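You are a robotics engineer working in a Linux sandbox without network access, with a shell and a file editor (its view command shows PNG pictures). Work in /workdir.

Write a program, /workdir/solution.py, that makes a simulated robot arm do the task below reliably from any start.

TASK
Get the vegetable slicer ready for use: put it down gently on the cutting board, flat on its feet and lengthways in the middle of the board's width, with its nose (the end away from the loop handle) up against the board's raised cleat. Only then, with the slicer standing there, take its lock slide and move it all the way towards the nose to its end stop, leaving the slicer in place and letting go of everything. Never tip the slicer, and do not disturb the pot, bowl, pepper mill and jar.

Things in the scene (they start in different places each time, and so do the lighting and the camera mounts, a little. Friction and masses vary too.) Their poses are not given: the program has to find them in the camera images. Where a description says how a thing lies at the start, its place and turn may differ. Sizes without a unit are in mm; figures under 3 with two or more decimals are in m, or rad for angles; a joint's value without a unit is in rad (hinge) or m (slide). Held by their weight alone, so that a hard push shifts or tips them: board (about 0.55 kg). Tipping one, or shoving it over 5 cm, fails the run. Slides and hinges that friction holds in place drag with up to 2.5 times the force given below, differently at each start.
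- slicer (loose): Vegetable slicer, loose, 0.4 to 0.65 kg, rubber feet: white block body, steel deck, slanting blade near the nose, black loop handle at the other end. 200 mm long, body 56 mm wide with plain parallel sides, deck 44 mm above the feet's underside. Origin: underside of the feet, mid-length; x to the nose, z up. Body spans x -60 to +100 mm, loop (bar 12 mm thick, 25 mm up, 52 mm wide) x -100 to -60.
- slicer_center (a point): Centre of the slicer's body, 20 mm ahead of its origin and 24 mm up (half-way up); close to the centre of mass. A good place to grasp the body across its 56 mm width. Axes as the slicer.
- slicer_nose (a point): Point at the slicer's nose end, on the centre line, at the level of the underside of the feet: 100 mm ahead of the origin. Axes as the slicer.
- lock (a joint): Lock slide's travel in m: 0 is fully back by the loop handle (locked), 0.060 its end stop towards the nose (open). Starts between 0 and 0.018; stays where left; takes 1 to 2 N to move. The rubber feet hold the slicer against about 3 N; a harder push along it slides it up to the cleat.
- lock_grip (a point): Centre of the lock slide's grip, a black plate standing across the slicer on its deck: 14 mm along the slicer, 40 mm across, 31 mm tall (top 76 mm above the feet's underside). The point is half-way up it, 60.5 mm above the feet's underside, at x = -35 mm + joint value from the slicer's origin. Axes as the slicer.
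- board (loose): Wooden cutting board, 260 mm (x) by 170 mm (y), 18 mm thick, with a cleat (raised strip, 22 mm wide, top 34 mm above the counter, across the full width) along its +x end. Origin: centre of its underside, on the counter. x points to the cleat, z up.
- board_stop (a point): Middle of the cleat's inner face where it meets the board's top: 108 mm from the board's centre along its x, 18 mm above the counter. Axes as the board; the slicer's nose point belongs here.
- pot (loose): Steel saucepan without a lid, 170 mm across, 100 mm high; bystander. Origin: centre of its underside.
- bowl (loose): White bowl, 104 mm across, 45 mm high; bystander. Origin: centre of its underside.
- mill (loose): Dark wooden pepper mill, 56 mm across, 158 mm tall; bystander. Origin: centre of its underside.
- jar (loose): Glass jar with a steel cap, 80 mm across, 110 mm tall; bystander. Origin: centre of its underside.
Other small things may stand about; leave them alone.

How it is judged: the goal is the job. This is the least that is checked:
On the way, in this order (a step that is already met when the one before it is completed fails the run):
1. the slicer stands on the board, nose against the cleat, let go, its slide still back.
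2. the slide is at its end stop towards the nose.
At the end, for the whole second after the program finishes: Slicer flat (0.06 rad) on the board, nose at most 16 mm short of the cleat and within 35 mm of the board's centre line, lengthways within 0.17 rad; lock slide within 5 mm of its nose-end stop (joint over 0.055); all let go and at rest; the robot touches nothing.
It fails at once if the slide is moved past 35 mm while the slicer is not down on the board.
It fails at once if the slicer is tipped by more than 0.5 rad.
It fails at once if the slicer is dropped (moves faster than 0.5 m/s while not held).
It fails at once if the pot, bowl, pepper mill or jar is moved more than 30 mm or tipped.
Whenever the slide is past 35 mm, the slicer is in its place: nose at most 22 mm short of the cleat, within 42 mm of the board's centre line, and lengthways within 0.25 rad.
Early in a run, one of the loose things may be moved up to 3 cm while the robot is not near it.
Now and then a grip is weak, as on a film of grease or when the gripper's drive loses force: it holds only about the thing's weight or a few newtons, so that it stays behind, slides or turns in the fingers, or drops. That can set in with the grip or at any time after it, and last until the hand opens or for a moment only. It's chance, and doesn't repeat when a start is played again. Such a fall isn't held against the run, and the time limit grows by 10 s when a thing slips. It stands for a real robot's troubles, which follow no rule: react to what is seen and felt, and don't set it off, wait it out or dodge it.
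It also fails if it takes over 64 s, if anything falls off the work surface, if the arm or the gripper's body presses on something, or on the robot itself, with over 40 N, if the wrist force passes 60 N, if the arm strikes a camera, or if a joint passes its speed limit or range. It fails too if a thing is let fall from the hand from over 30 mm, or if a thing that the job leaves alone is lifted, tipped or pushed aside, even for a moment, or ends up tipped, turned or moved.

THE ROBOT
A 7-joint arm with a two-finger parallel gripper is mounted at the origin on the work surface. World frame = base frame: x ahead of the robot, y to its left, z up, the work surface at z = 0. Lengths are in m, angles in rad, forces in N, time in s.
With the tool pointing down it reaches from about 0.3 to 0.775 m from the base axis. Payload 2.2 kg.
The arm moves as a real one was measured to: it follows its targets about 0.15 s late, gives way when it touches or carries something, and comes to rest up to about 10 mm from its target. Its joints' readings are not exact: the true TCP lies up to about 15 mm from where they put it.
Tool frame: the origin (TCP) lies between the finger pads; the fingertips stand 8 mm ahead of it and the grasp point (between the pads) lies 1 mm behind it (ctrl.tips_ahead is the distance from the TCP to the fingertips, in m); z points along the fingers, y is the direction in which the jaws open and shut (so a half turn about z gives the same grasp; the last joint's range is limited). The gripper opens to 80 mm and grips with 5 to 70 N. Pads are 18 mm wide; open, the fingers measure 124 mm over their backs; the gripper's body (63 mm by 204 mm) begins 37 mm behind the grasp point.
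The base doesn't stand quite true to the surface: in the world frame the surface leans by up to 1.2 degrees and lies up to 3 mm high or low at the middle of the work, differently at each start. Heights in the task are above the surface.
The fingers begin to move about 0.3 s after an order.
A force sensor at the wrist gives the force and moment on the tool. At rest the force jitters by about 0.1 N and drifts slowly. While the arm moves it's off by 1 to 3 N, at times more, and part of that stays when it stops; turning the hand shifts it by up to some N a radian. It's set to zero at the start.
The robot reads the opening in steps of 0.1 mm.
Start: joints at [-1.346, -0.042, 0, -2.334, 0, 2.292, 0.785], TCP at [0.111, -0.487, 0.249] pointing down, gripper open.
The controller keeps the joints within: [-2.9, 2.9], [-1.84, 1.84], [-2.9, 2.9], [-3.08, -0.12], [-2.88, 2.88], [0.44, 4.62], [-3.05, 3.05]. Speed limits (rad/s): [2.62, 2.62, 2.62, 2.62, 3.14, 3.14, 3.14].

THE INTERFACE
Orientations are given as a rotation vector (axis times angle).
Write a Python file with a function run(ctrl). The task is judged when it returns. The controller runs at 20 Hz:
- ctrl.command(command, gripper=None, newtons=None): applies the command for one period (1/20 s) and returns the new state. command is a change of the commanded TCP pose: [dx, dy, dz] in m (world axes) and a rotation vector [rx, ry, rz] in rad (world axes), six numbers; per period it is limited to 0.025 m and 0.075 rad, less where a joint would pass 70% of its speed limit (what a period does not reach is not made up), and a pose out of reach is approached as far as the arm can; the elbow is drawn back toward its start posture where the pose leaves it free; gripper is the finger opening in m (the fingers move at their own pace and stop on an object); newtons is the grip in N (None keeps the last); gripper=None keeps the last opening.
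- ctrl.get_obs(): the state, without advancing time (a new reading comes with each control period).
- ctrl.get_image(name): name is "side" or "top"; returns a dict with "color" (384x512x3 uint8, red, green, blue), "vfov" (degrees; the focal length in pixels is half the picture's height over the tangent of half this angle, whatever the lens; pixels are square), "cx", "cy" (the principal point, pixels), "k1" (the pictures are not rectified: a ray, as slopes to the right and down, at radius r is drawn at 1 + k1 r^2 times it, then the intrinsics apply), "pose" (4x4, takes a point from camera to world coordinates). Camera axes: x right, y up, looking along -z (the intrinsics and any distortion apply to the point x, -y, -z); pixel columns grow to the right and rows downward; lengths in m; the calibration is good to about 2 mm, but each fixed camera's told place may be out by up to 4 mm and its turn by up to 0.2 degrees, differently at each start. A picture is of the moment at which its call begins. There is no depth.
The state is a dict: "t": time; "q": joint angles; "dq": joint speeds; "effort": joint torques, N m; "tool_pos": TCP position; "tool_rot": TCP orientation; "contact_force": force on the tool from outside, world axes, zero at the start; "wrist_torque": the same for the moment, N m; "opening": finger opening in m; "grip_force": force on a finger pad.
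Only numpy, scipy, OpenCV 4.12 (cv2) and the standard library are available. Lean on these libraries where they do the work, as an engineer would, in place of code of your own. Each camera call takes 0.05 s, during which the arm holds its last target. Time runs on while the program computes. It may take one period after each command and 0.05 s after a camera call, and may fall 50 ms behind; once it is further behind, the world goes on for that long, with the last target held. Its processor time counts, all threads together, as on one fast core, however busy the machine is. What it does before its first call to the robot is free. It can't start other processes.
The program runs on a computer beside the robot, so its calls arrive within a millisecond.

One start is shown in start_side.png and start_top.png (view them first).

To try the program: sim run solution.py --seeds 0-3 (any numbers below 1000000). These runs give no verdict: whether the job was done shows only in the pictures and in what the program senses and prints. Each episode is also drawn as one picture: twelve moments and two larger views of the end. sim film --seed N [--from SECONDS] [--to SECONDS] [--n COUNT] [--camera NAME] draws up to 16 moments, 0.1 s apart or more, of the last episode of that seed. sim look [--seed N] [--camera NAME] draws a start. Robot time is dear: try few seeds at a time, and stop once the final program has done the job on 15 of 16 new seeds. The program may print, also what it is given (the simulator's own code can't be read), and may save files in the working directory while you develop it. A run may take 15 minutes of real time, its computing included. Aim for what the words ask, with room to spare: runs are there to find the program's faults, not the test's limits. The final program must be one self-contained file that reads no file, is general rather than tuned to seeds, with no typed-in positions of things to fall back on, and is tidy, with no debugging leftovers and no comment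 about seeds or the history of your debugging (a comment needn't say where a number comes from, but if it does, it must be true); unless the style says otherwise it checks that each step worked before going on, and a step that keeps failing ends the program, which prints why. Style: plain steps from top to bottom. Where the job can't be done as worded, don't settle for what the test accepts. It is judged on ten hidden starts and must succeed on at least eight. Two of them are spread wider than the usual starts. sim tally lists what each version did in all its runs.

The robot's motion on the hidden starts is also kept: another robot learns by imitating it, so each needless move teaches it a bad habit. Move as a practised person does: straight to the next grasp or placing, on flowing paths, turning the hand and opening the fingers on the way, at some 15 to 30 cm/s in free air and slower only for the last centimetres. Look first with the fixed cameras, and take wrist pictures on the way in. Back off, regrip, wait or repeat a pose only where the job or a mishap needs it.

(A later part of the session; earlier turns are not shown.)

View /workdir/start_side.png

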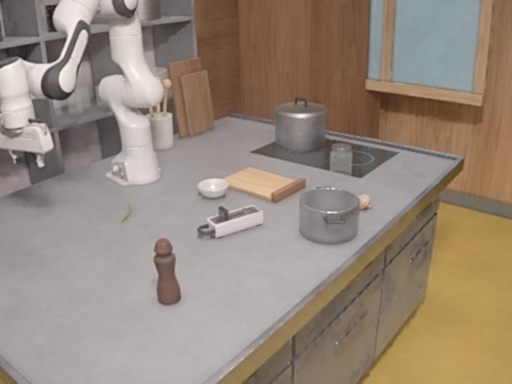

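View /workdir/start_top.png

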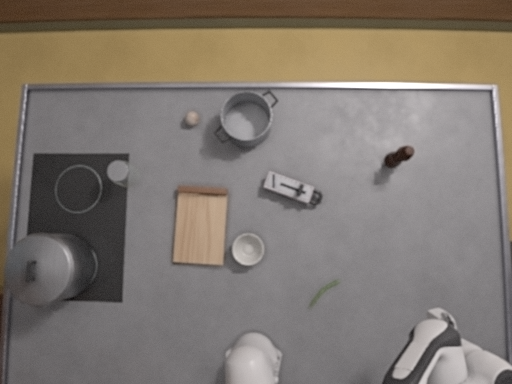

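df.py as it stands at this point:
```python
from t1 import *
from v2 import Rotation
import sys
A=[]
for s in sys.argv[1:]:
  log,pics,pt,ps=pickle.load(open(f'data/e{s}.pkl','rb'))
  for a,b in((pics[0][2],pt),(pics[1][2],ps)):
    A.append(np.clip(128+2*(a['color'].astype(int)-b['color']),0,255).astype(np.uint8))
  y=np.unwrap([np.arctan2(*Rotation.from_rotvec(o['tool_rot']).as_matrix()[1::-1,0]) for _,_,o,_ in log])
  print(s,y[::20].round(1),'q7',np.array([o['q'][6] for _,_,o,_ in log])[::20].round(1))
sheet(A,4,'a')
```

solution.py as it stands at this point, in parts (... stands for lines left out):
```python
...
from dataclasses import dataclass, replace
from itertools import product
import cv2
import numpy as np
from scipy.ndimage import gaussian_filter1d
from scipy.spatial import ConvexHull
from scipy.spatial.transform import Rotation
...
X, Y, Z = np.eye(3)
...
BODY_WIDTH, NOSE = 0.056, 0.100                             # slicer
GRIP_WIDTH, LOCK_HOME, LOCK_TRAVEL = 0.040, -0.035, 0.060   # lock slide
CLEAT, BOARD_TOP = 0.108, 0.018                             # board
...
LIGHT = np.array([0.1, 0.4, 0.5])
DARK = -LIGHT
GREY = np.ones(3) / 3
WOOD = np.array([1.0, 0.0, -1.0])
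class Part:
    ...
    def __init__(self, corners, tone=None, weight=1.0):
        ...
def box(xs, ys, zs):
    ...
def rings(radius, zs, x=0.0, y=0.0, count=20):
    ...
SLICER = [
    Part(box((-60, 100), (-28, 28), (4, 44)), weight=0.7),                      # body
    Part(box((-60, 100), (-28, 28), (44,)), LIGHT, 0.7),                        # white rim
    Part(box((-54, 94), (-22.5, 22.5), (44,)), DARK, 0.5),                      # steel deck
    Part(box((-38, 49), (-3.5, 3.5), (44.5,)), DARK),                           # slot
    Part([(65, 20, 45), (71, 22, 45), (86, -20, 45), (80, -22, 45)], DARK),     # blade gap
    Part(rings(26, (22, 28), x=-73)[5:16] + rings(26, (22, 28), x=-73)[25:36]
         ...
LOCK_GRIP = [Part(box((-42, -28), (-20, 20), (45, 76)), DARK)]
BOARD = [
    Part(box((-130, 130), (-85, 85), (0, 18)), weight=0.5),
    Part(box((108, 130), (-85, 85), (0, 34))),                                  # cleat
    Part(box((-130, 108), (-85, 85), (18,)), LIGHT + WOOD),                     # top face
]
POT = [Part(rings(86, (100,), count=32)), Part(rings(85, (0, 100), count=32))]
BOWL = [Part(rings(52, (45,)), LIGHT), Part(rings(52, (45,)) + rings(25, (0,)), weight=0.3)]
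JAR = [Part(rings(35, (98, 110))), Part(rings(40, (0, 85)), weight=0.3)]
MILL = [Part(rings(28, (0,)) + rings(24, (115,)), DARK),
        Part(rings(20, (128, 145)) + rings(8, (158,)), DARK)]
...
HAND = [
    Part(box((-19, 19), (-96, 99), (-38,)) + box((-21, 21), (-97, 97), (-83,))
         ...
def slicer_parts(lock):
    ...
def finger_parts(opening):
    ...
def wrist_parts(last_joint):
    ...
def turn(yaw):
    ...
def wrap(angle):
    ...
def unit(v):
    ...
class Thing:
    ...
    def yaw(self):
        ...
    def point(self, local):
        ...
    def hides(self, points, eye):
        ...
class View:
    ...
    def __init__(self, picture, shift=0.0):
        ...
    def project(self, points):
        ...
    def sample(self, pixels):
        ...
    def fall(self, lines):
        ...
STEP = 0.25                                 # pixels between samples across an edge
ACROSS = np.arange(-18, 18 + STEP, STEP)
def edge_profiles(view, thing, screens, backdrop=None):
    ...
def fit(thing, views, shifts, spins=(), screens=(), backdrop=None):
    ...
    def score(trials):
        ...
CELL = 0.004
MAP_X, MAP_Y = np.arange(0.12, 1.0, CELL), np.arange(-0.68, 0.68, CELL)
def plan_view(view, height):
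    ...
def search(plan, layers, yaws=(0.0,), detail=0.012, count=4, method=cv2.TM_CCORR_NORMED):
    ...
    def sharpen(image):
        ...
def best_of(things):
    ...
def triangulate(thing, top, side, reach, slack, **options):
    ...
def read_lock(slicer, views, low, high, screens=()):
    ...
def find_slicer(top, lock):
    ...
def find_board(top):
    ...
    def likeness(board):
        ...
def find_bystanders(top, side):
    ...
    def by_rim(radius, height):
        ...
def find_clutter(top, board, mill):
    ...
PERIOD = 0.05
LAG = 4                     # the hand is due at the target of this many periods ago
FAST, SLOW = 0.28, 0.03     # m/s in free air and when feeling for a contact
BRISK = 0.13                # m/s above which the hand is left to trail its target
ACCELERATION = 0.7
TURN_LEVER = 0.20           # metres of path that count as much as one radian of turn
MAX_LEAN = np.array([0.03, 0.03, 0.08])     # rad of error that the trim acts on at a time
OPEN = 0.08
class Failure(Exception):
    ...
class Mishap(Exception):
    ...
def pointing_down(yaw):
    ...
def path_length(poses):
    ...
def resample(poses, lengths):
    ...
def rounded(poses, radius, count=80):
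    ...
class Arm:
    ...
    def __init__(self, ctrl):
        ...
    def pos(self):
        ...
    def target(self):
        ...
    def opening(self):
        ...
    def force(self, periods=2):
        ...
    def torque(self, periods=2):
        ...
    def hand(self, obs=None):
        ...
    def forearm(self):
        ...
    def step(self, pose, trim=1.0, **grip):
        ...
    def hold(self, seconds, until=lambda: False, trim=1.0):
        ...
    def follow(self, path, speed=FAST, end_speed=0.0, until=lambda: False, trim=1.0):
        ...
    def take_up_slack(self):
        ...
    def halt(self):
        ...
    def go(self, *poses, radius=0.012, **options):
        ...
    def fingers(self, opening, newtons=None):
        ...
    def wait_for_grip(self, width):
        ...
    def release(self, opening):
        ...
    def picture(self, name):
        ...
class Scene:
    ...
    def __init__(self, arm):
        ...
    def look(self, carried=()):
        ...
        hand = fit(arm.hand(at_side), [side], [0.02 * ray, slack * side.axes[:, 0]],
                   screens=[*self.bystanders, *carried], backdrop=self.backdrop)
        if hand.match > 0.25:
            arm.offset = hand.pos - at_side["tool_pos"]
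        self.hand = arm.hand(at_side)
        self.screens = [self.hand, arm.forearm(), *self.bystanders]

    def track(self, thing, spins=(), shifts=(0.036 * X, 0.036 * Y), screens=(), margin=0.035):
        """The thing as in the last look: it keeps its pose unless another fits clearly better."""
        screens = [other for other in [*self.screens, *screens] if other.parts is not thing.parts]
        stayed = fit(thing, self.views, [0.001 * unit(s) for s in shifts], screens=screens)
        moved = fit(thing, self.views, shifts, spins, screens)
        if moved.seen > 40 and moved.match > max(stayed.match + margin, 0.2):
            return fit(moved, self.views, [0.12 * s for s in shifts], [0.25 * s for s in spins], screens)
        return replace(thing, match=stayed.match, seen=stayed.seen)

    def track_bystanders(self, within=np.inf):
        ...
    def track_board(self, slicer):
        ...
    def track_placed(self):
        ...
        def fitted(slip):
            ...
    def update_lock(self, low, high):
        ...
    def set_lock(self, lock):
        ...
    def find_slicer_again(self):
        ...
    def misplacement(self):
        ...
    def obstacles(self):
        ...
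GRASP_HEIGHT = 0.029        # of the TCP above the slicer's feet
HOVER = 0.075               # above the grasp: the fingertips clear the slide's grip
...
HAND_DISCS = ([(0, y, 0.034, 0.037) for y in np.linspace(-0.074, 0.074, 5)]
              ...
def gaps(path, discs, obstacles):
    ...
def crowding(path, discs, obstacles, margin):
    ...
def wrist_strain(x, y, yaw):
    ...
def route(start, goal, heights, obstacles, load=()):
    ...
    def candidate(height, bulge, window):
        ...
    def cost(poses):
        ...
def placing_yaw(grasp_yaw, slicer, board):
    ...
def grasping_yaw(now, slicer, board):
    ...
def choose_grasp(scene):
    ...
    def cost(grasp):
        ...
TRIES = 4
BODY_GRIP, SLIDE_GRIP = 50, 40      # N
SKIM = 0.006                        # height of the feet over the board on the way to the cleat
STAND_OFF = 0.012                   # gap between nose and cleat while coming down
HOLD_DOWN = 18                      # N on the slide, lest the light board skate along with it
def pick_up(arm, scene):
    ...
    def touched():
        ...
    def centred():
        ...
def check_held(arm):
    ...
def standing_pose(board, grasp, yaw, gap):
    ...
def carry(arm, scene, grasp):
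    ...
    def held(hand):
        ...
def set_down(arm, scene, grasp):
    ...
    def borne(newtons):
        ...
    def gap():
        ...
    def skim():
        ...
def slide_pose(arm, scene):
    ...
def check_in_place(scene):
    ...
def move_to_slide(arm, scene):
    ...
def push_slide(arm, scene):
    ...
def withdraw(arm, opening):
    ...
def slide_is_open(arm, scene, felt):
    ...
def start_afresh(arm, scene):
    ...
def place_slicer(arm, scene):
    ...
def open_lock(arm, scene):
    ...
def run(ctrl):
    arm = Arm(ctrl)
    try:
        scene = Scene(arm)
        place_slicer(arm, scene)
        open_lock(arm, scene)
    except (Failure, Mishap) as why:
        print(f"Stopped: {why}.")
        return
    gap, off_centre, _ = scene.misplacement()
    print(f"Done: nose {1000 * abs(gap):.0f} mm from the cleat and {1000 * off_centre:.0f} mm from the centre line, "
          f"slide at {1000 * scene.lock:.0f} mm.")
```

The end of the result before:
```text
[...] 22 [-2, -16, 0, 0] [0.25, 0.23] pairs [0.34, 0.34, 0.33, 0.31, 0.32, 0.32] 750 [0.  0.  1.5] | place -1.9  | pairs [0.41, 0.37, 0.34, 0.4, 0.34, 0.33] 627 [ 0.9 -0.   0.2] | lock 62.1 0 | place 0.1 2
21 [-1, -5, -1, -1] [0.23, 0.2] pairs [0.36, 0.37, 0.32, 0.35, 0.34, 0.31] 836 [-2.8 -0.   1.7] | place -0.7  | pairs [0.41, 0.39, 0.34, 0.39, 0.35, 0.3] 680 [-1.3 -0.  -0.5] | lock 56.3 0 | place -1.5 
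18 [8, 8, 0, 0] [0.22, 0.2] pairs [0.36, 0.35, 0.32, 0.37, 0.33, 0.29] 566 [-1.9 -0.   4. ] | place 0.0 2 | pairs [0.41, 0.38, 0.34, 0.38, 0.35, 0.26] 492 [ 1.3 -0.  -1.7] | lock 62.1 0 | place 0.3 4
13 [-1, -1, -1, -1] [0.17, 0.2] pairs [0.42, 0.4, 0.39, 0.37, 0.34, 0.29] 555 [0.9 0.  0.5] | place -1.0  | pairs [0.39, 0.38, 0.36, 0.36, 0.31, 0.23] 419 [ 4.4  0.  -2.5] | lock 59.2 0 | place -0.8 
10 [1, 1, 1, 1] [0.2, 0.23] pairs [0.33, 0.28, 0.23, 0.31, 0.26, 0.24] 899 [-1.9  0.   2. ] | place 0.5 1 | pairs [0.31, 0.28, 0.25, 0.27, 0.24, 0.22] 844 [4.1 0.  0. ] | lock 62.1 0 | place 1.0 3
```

```bash
cd /workdir && sed -i 's/for slip in (0, 0.007, 0.014, -0.007, -0.014, -0.021)/for slip in (0, 0.007, -0.007, -0.014, -0.021)/; s/if abs(gap) > 0.009 or/if abs(gap) > 0.010 or/' mot.py && python3 - <<'E'
s=open('mot.py').read()
s=s.replace('''f"Done: nose {1000 * gap:.0f} mm from the cleat and {1000 * off_centre:.0f} mm from the centre line, "
          f"slide at''','''f"Done: nose {1000 * abs(gap):.0f} mm from the cleat and {1000 * off_centre:.0f} mm from the centre line, "
          f"slide at''')
s=s.replace('''    def track(self, thing, spins=(), shifts=(0.036 * X, 0.036 * Y), screens=(), margin=0.035):''','''    def track(self, thing, spins=(), shifts=(0.036 * X, 0.036 * Y), screens=(), margin=0.035):''')
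open('mot.py','w').write(s)
E
cat vis.py mot.py > v2.py; grep -v '#DBG' v2.py > solution.py; sim run solution.py --seeds 400-407 | grep -v 'printed:'
```

```text
seed 400: ran (17.0 s, 0.75 s of it while the program computed)
  peaks (forces smoothed over 0.04 s; joint_speed as a share of its limit): {'wrist_N': 19.78, 'joint_speed': 0.38}
    Done: nose 1 mm from the cleat and 3 mm from the centre line, slide at 60 mm.
seed 401: ran (18.68 s, 0.73 s of it while the program computed)
  peaks (forces smoothed over 0.04 s; joint_speed as a share of its limit): {'wrist_N': 20.9, 'joint_speed': 0.39}
    Done: nose 4 mm from the cleat and 2 mm from the centre line, slide at 60 mm.
seed 402: ran (15.81 s, 0.81 s of it while the program computed)
  peaks (forces smoothed over 0.04 s; joint_speed as a share of its limit): {'wrist_N': 22.51, 'joint_speed': 0.25}
    Done: nose 1 mm from the cleat and 4 mm from the centre line, slide at 60 mm.
seed 403: ran (17.71 s, 0.86 s of it while the program computed)
  peaks (forces smoothed over 0.04 s; joint_speed as a share of its limit): {'wrist_N': 20.78, 'joint_speed': 0.36}
    Done: nose 0 mm from the cleat and 5 mm from the centre line, slide at 60 mm.
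seed 404: ran (18.28 s, 0.73 s of it while the program computed)
  peaks (forces smoothed over 0.04 s; joint_speed as a share of its limit): {'wrist_N': 21.03, 'joint_speed': 0.2}
    Done: nose 2 mm from the cleat and 3 mm from the centre line, slide at 60 mm.
seed 405: ran (17.34 s, 0.64 s of it while the program computed)
  peaks (forces smoothed over 0.04 s; joint_speed as a share of its limit): {'wrist_N': 21.02, 'joint_speed': 0.3}
    Done: nose 2 mm from the cleat and 2 mm from the centre line, slide at 60 mm.
seed 406: ran (17.4 s, 0.75 s of it while the program computed)
  peaks (forces smoothed over 0.04 s; joint_speed as a share of its limit): {'wrist_N': 19.08, 'joint_speed': 0.38}
    Done: nose 2 mm from the cleat and 0 mm from the centre line, slide at 60 mm.
seed 407: ran (24.78 s, 0.88 s of it while the program computed)
  peaks (forces smoothed over 0.04 s; joint_speed as a share of its limit): {'wrist_N': 19.92, 'joint_speed': 0.38}
    Trying again: the slicer slipped out of the fingers.
    Done: nose 0 mm from the cleat and 1 mm from the centre line, slide at 58 mm.
seed 400 drawn, picture: /workdir/pics/film_83_400.png
seed 401 drawn, picture: /workdir/pics/film_83_401.png
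seed 402 drawn, picture: /workdir/pics/film_83_402.png
seed 403 drawn, picture: /workdir/pics/film_83_403.png
seed 404 drawn, picture: /workdir/pics/film_83_404.png
seed 405 drawn, picture: /workdir/pics/film_83_405.png
seed 406 drawn, picture: /workdir/pics/film_83_406.png
seed 407 drawn, picture: /workdir/pics/film_83_407.png
8 run
```

```bash
cd /workdir && sim run solution.py --seeds 408-415 | grep -v 'printed:'
```

View /workdir/pics/film_83_407.png

```text
seed 408: ran (20.52 s, 0.82 s of it while the program computed)
  peaks (forces smoothed over 0.04 s; joint_speed as a share of its limit): {'wrist_N': 19.97, 'joint_speed': 0.24}
    Done: nose 1 mm from the cleat and 2 mm from the centre line, slide at 60 mm.
seed 409: ran (18.6 s, 0.85 s of it while the program computed)
  peaks (forces smoothed over 0.04 s; joint_speed as a share of its limit): {'wrist_N': 20.7, 'joint_speed': 0.21}
    Done: nose 3 mm from the cleat and 3 mm from the centre line, slide at 60 mm.
seed 410: ran (17.25 s, 0.75 s of it while the program computed)
  peaks (forces smoothed over 0.04 s; joint_speed as a share of its limit): {'wrist_N': 20.44, 'joint_speed': 0.38}
    Done: nose 1 mm from the cleat and 2 mm from the centre line, slide at 59 mm.
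seed 411: ran (17.6 s, 0.75 s of it while the program computed)
  peaks (forces smoothed over 0.04 s; joint_speed as a share of its limit): {'wrist_N': 20.71, 'joint_speed': 0.27}
    Done: nose 1 mm from the cleat and 4 mm from the centre line, slide at 60 mm.
seed 412: ran (18.0 s, 0.7 s of it while the program computed)
  peaks (forces smoothed over 0.04 s; joint_speed as a share of its limit): {'wrist_N': 21.14, 'joint_speed': 0.39}
    Done: nose 1 mm from the cleat and 1 mm from the centre line, slide at 59 mm.
seed 413: ran (18.92 s, 0.72 s of it while the program computed)
  peaks (forces smoothed over 0.04 s; joint_speed as a share of its limit): {'wrist_N': 21.03, 'joint_speed': 0.2}
    Done: nose 1 mm from the cleat and 9 mm from the centre line, slide at 60 mm.
seed 414: ran (16.86 s, 0.71 s of it while the program computed)
  peaks (forces smoothed over 0.04 s; joint_speed as a share of its limit): {'wrist_N': 21.8, 'joint_speed': 0.19}
    Done: nose 1 mm from the cleat and 3 mm from the centre line, slide at 59 mm.
seed 415: ran (20.22 s, 0.78 s of it while the program computed)
  peaks (forces smoothed over 0.04 s; joint_speed as a share of its limit): {'wrist_N': 21.89, 'joint_speed': 0.24}
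    Done: nose 3 mm from the cleat and 2 mm from the centre line, slide at 60 mm.
seed 408 drawn, picture: /workdir/pics/film_91_408.png
seed 409 drawn, picture: /workdir/pics/film_91_409.png
seed 410 drawn, picture: /workdir/pics/film_91_410.png
seed 411 drawn, picture: /workdir/pics/film_91_411.png
seed 412 drawn, picture: /workdir/pics/film_91_412.png
seed 413 drawn, picture: /workdir/pics/film_91_413.png
seed 414 drawn, picture: /workdir/pics/film_91_414.png
seed 415 drawn, picture: /workdir/pics/film_91_415.png
8 run
```

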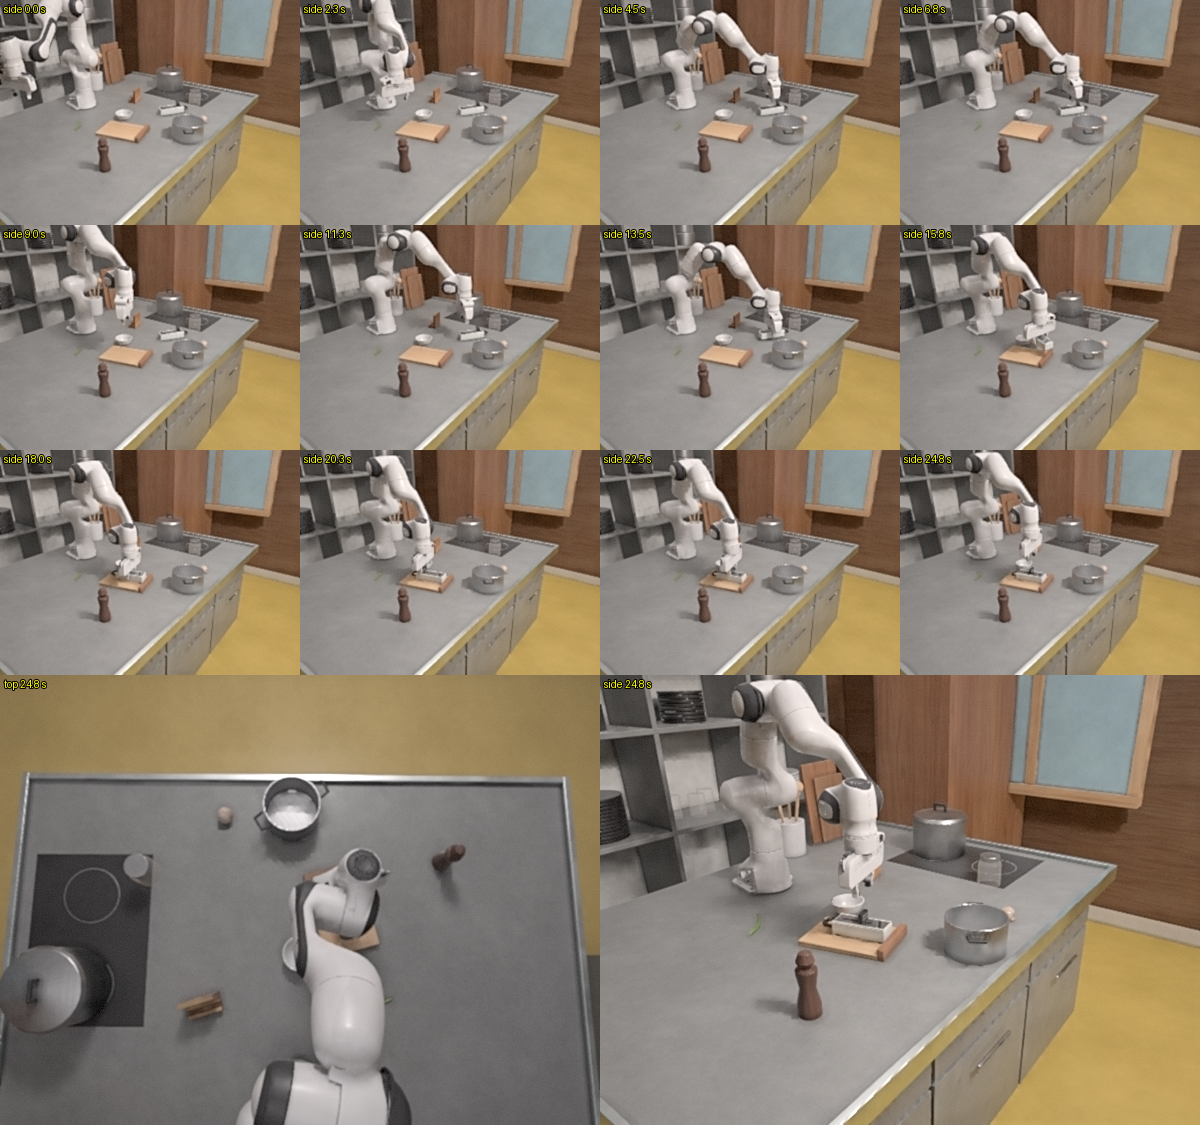

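```bash
cd /workdir && python3 - <<'E'
import cv2,glob,numpy as np
T=[]
for s in range(400,416):
    im=cv2.imread(glob.glob(f'pics/film_*_{s}.png')[0]);e=im[675:,600:]
    c=cv2.resize(e[170:350,130:420],None,fx=1.75,fy=1.75,interpolation=cv2.INTER_CUBIC);cv2.putText(c,str(s),(4,18),0,0.6,(0,255,255),2);T.append(c)
cv2.imwrite('pics/a.png',np.vstack([np.hstack(T[i:i+4]) for i in range(0,16,4)]))
E
sim tally | tail -30; grep -n -i 'seed\|DBG\|debug' solution.py; grep -n 'print(' solution.py; wc -l solution.py; grep -n 'shifts=' solution.py
```

View /workdir/pics/a.png

```text
versions 1-4: 30 runs
version 5, dbg.py: 1 runs, on seeds 0; peak wrist force 16 N, highest fall 0 mm, largest shift of a thing to be left alone 0 mm
version 6, dbg.py: 4 runs, on seeds 10,13,19,22; peak wrist force 16 N, highest fall 1 mm, largest shift of a thing to be left alone 30 mm
version 7, dbg.py: 5 runs, on seeds 1-2,5-6,19; peak wrist force 17 N, highest fall 1 mm, largest shift of a thing to be left alone 0 mm
version 8, dbg.py: 2 runs, on seeds 7,9; peak wrist force 30 N, highest fall 50 mm, largest shift of a thing to be left alone 0 mm
version 9, dbg.py: 4 runs, on seeds 9,14,18,21; peak wrist force 30 N, highest fall 55 mm, largest shift of a thing to be left alone 0 mm
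version 10, dbg.py: 4 runs, on seeds 22,100-102; peak wrist force 22 N, highest fall 0 mm, largest shift of a thing to be left alone 0 mm
version 11, solution.py: 8 runs, on seeds 200-207; peak wrist force 26 N, highest fall 1 mm, largest shift of a thing to be left alone 0 mm
version 12, dbg.py: 2 runs, on seeds 202,205; peak wrist force 25 N, highest fall 0 mm, largest shift of a thing to be left alone 0 mm
version 13, dbg.py: 2 runs, on seeds 202,205; peak wrist force 25 N, highest fall 0 mm, largest shift of a thing to be left alone 0 mm
version 14, dbg.py: 5 runs, on seeds 210-212,301,304; peak wrist force 22 N, highest fall 0 mm, largest shift of a thing to be left alone 0 mm
version 15, solution.py: 8 runs, on seeds 300-307; peak wrist force 21 N, highest fall 0 mm, largest shift of a thing to be left alone 0 mm
version 16, solution.py as it stands: 16 runs, on seeds 400-415; peak wrist force 22 N, highest fall 0 mm, largest shift of a thing to be left alone 0 mm
905:            print(f"Trying again: {mishap}.")
918:        print("Trying again: the slide is not surely at its end stop.")
929:        print(f"Stopped: {why}.")
932:    print(f"Done: nose {1000 * abs(gap):.0f} mm from the cleat and {1000 * off_centre:.0f} mm from the centre line, "
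933 solution.py
532:    def track(self, thing, spins=(), shifts=(0.036 * X, 0.036 * Y), screens=(), margin=0.035):
```

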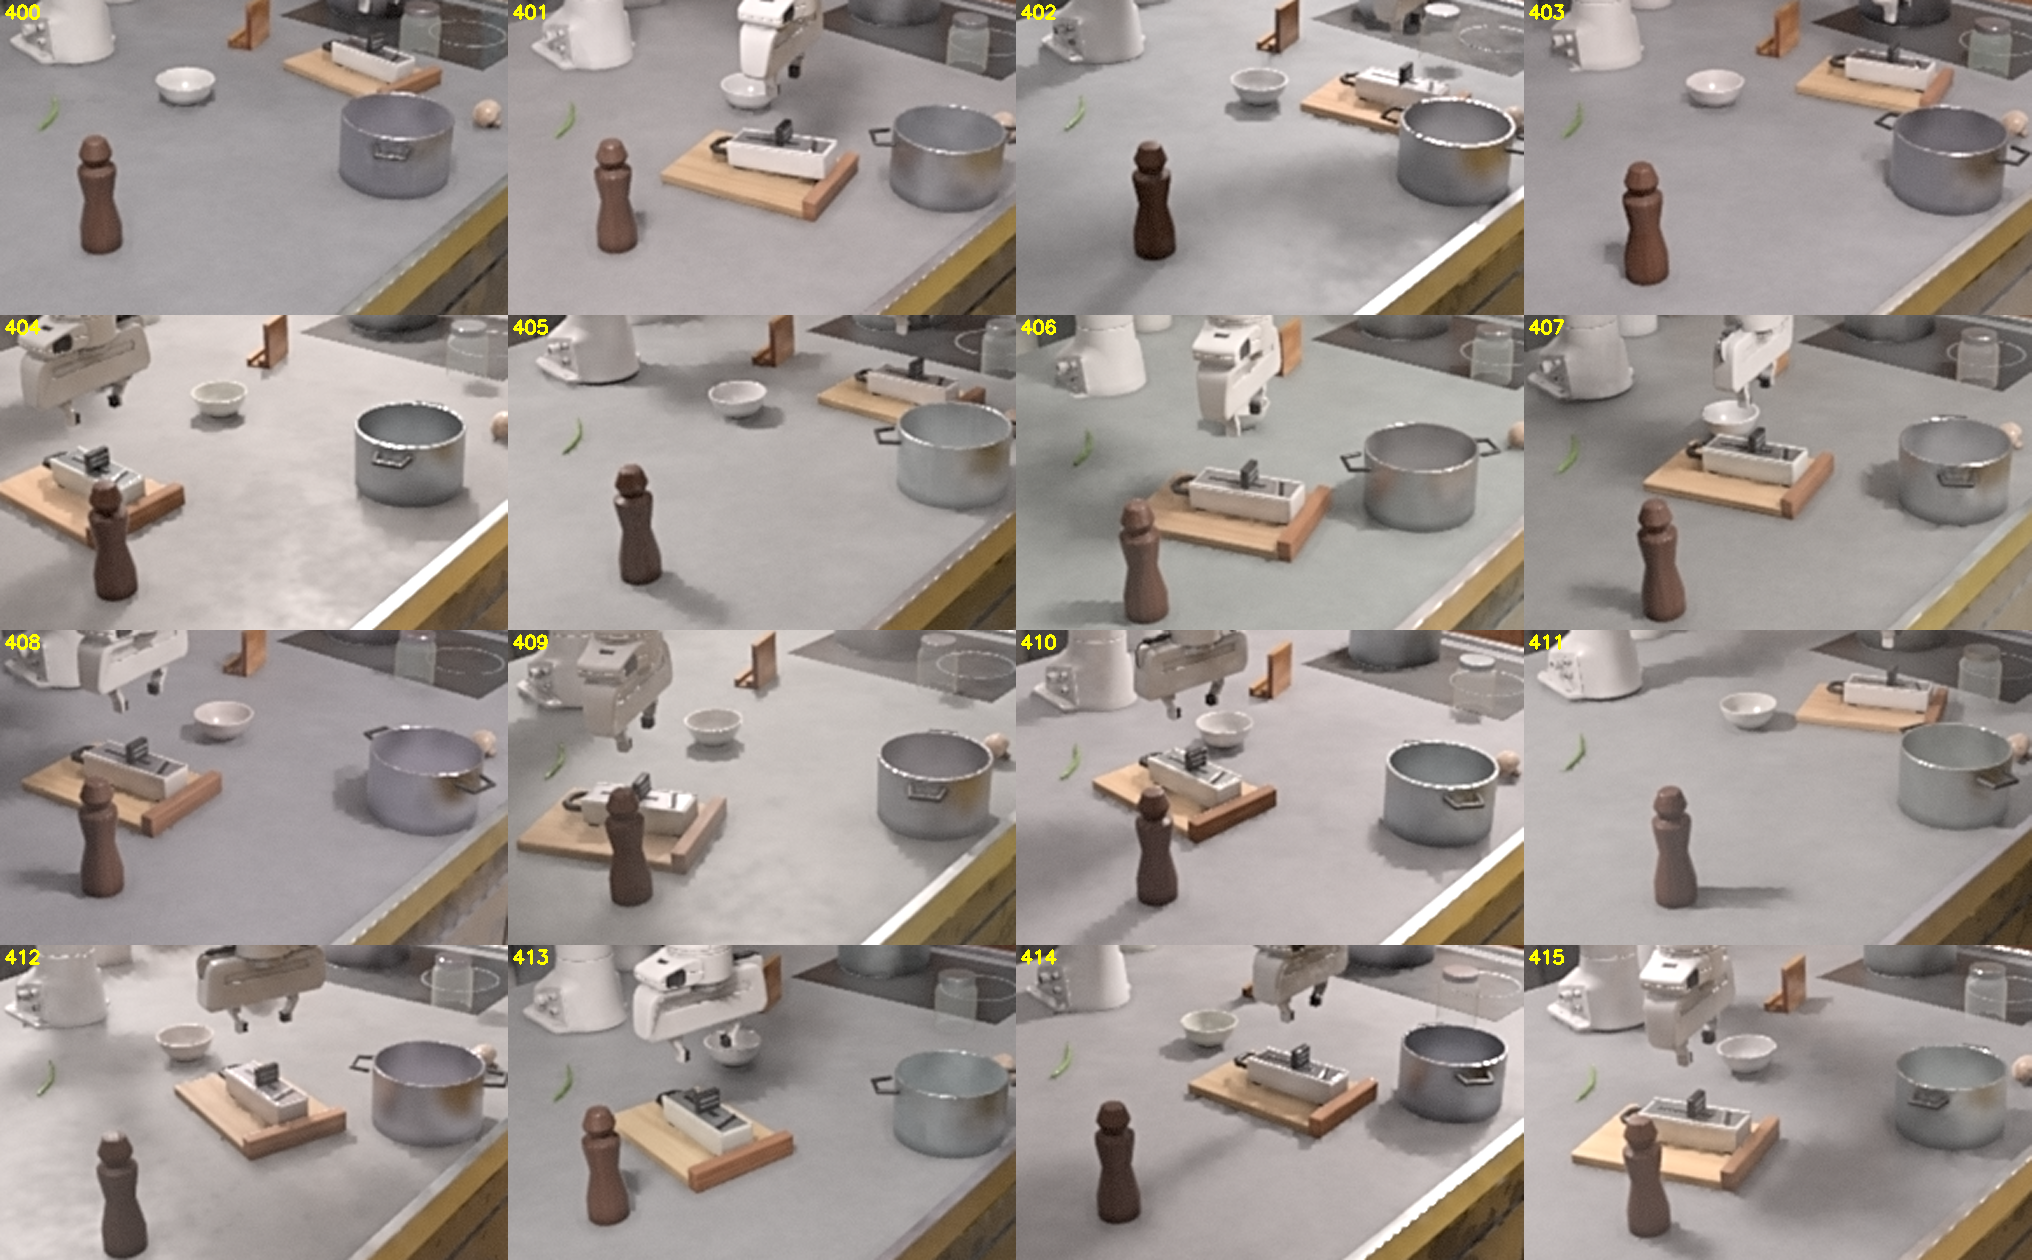

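```bash
cd /workdir && sim tally | head -8; sim tally --help 2>&1 | head; ls -la --time-style=full-iso data/r10.pkl data/r13.pkl data/r19.pkl data/r22.pkl; ls pics | grep -E '_(10|13|19|22)\.png'; python3 df.py 10 13
```

View /workdir/pics/a.png

```text
versions 1-4: 30 runs
version 5, dbg.py: 1 runs, on seeds 0; peak wrist force 16 N, highest fall 0 mm, largest shift of a thing to be left alone 0 mm
version 6, dbg.py: 4 runs, on seeds 10,13,19,22; peak wrist force 16 N, highest fall 1 mm, largest shift of a thing to be left alone 30 mm
version 7, dbg.py: 5 runs, on seeds 1-2,5-6,19; peak wrist force 17 N, highest fall 1 mm, largest shift of a thing to be left alone 0 mm
version 8, dbg.py: 2 runs, on seeds 7,9; peak wrist force 30 N, highest fall 50 mm, largest shift of a thing to be left alone 0 mm
version 9, dbg.py: 4 runs, on seeds 9,14,18,21; peak wrist force 30 N, highest fall 55 mm, largest shift of a thing to be left alone 0 mm
version 10, dbg.py: 4 runs, on seeds 22,100-102; peak wrist force 22 N, highest fall 0 mm, largest shift of a thing to be left alone 0 mm
version 11, solution.py: 8 runs, on seeds 200-207; peak wrist force 26 N, highest fall 1 mm, largest shift of a thing to be left alone 0 mm
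usage: sim tally [-h] [program]

positional arguments:
  program

options:
  -h, --help  show this help message and exit
-rw-r--r-- 1 agent agent 7265061 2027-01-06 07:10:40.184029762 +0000 data/r10.pkl
-rw-r--r-- 1 agent agent 7241728 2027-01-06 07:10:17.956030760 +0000 data/r13.pkl
-rw-r--r-- 1 agent agent 7259950 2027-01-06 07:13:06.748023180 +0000 data/r19.pkl
-rw-r--r-- 1 agent agent 7252218 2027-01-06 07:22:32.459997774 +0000 data/r22.pkl
film_32_22.png
film_33_13.png
film_34_10.png
film_35_19.png
film_36_19.png
film_47_22.png
10 [-1.3 -1.  -0.5 -0.1  0.2  0.3  0.3  0.3  0.3  0.3  0.3  0.3  0.3  0.3  0.3] q7 [ 0.8  0.8  0.9  1.2  1.2  1.2  0.9  0.3 -0.1 -0.1 -0.1 -0.1 -0.1 -0.  -0. ]
13 [-1.3 -0.9 -0.4  0.1  0.1 -0.  -0.4 -0.4 -0.4 -0.4 -0.4 -0.4 -0.4] q7 [0.8 0.7 0.7 0.6 0.6 0.8 1.4 1.4 1.4 1.4 1.4 1.4 1.4]
```

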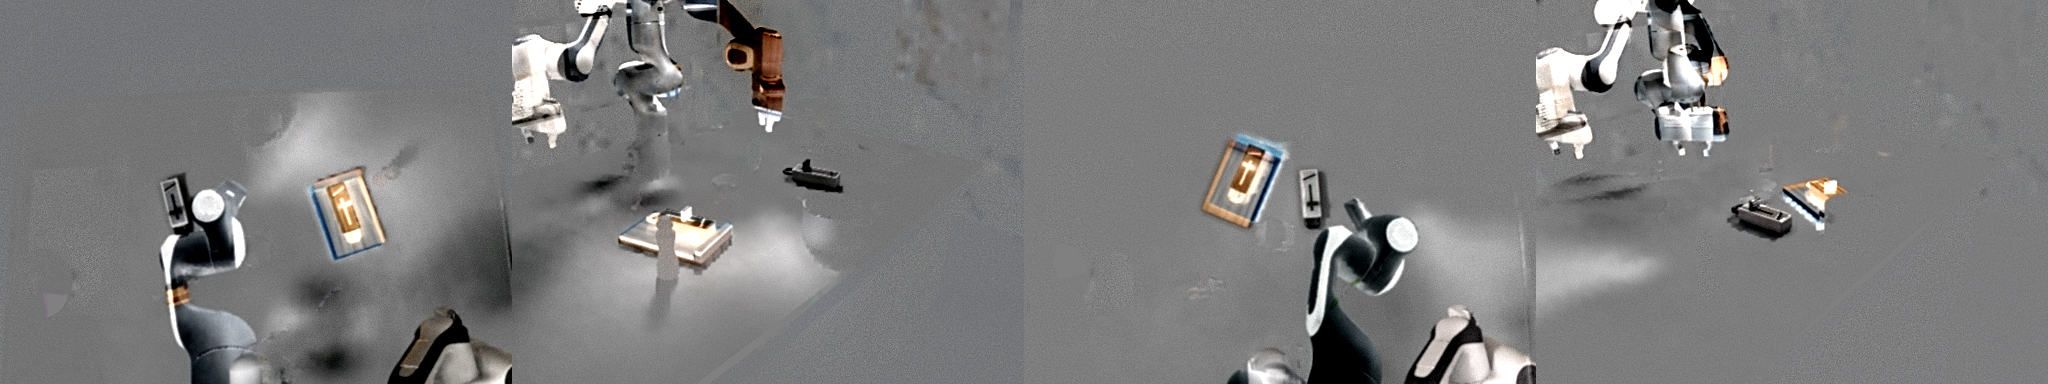

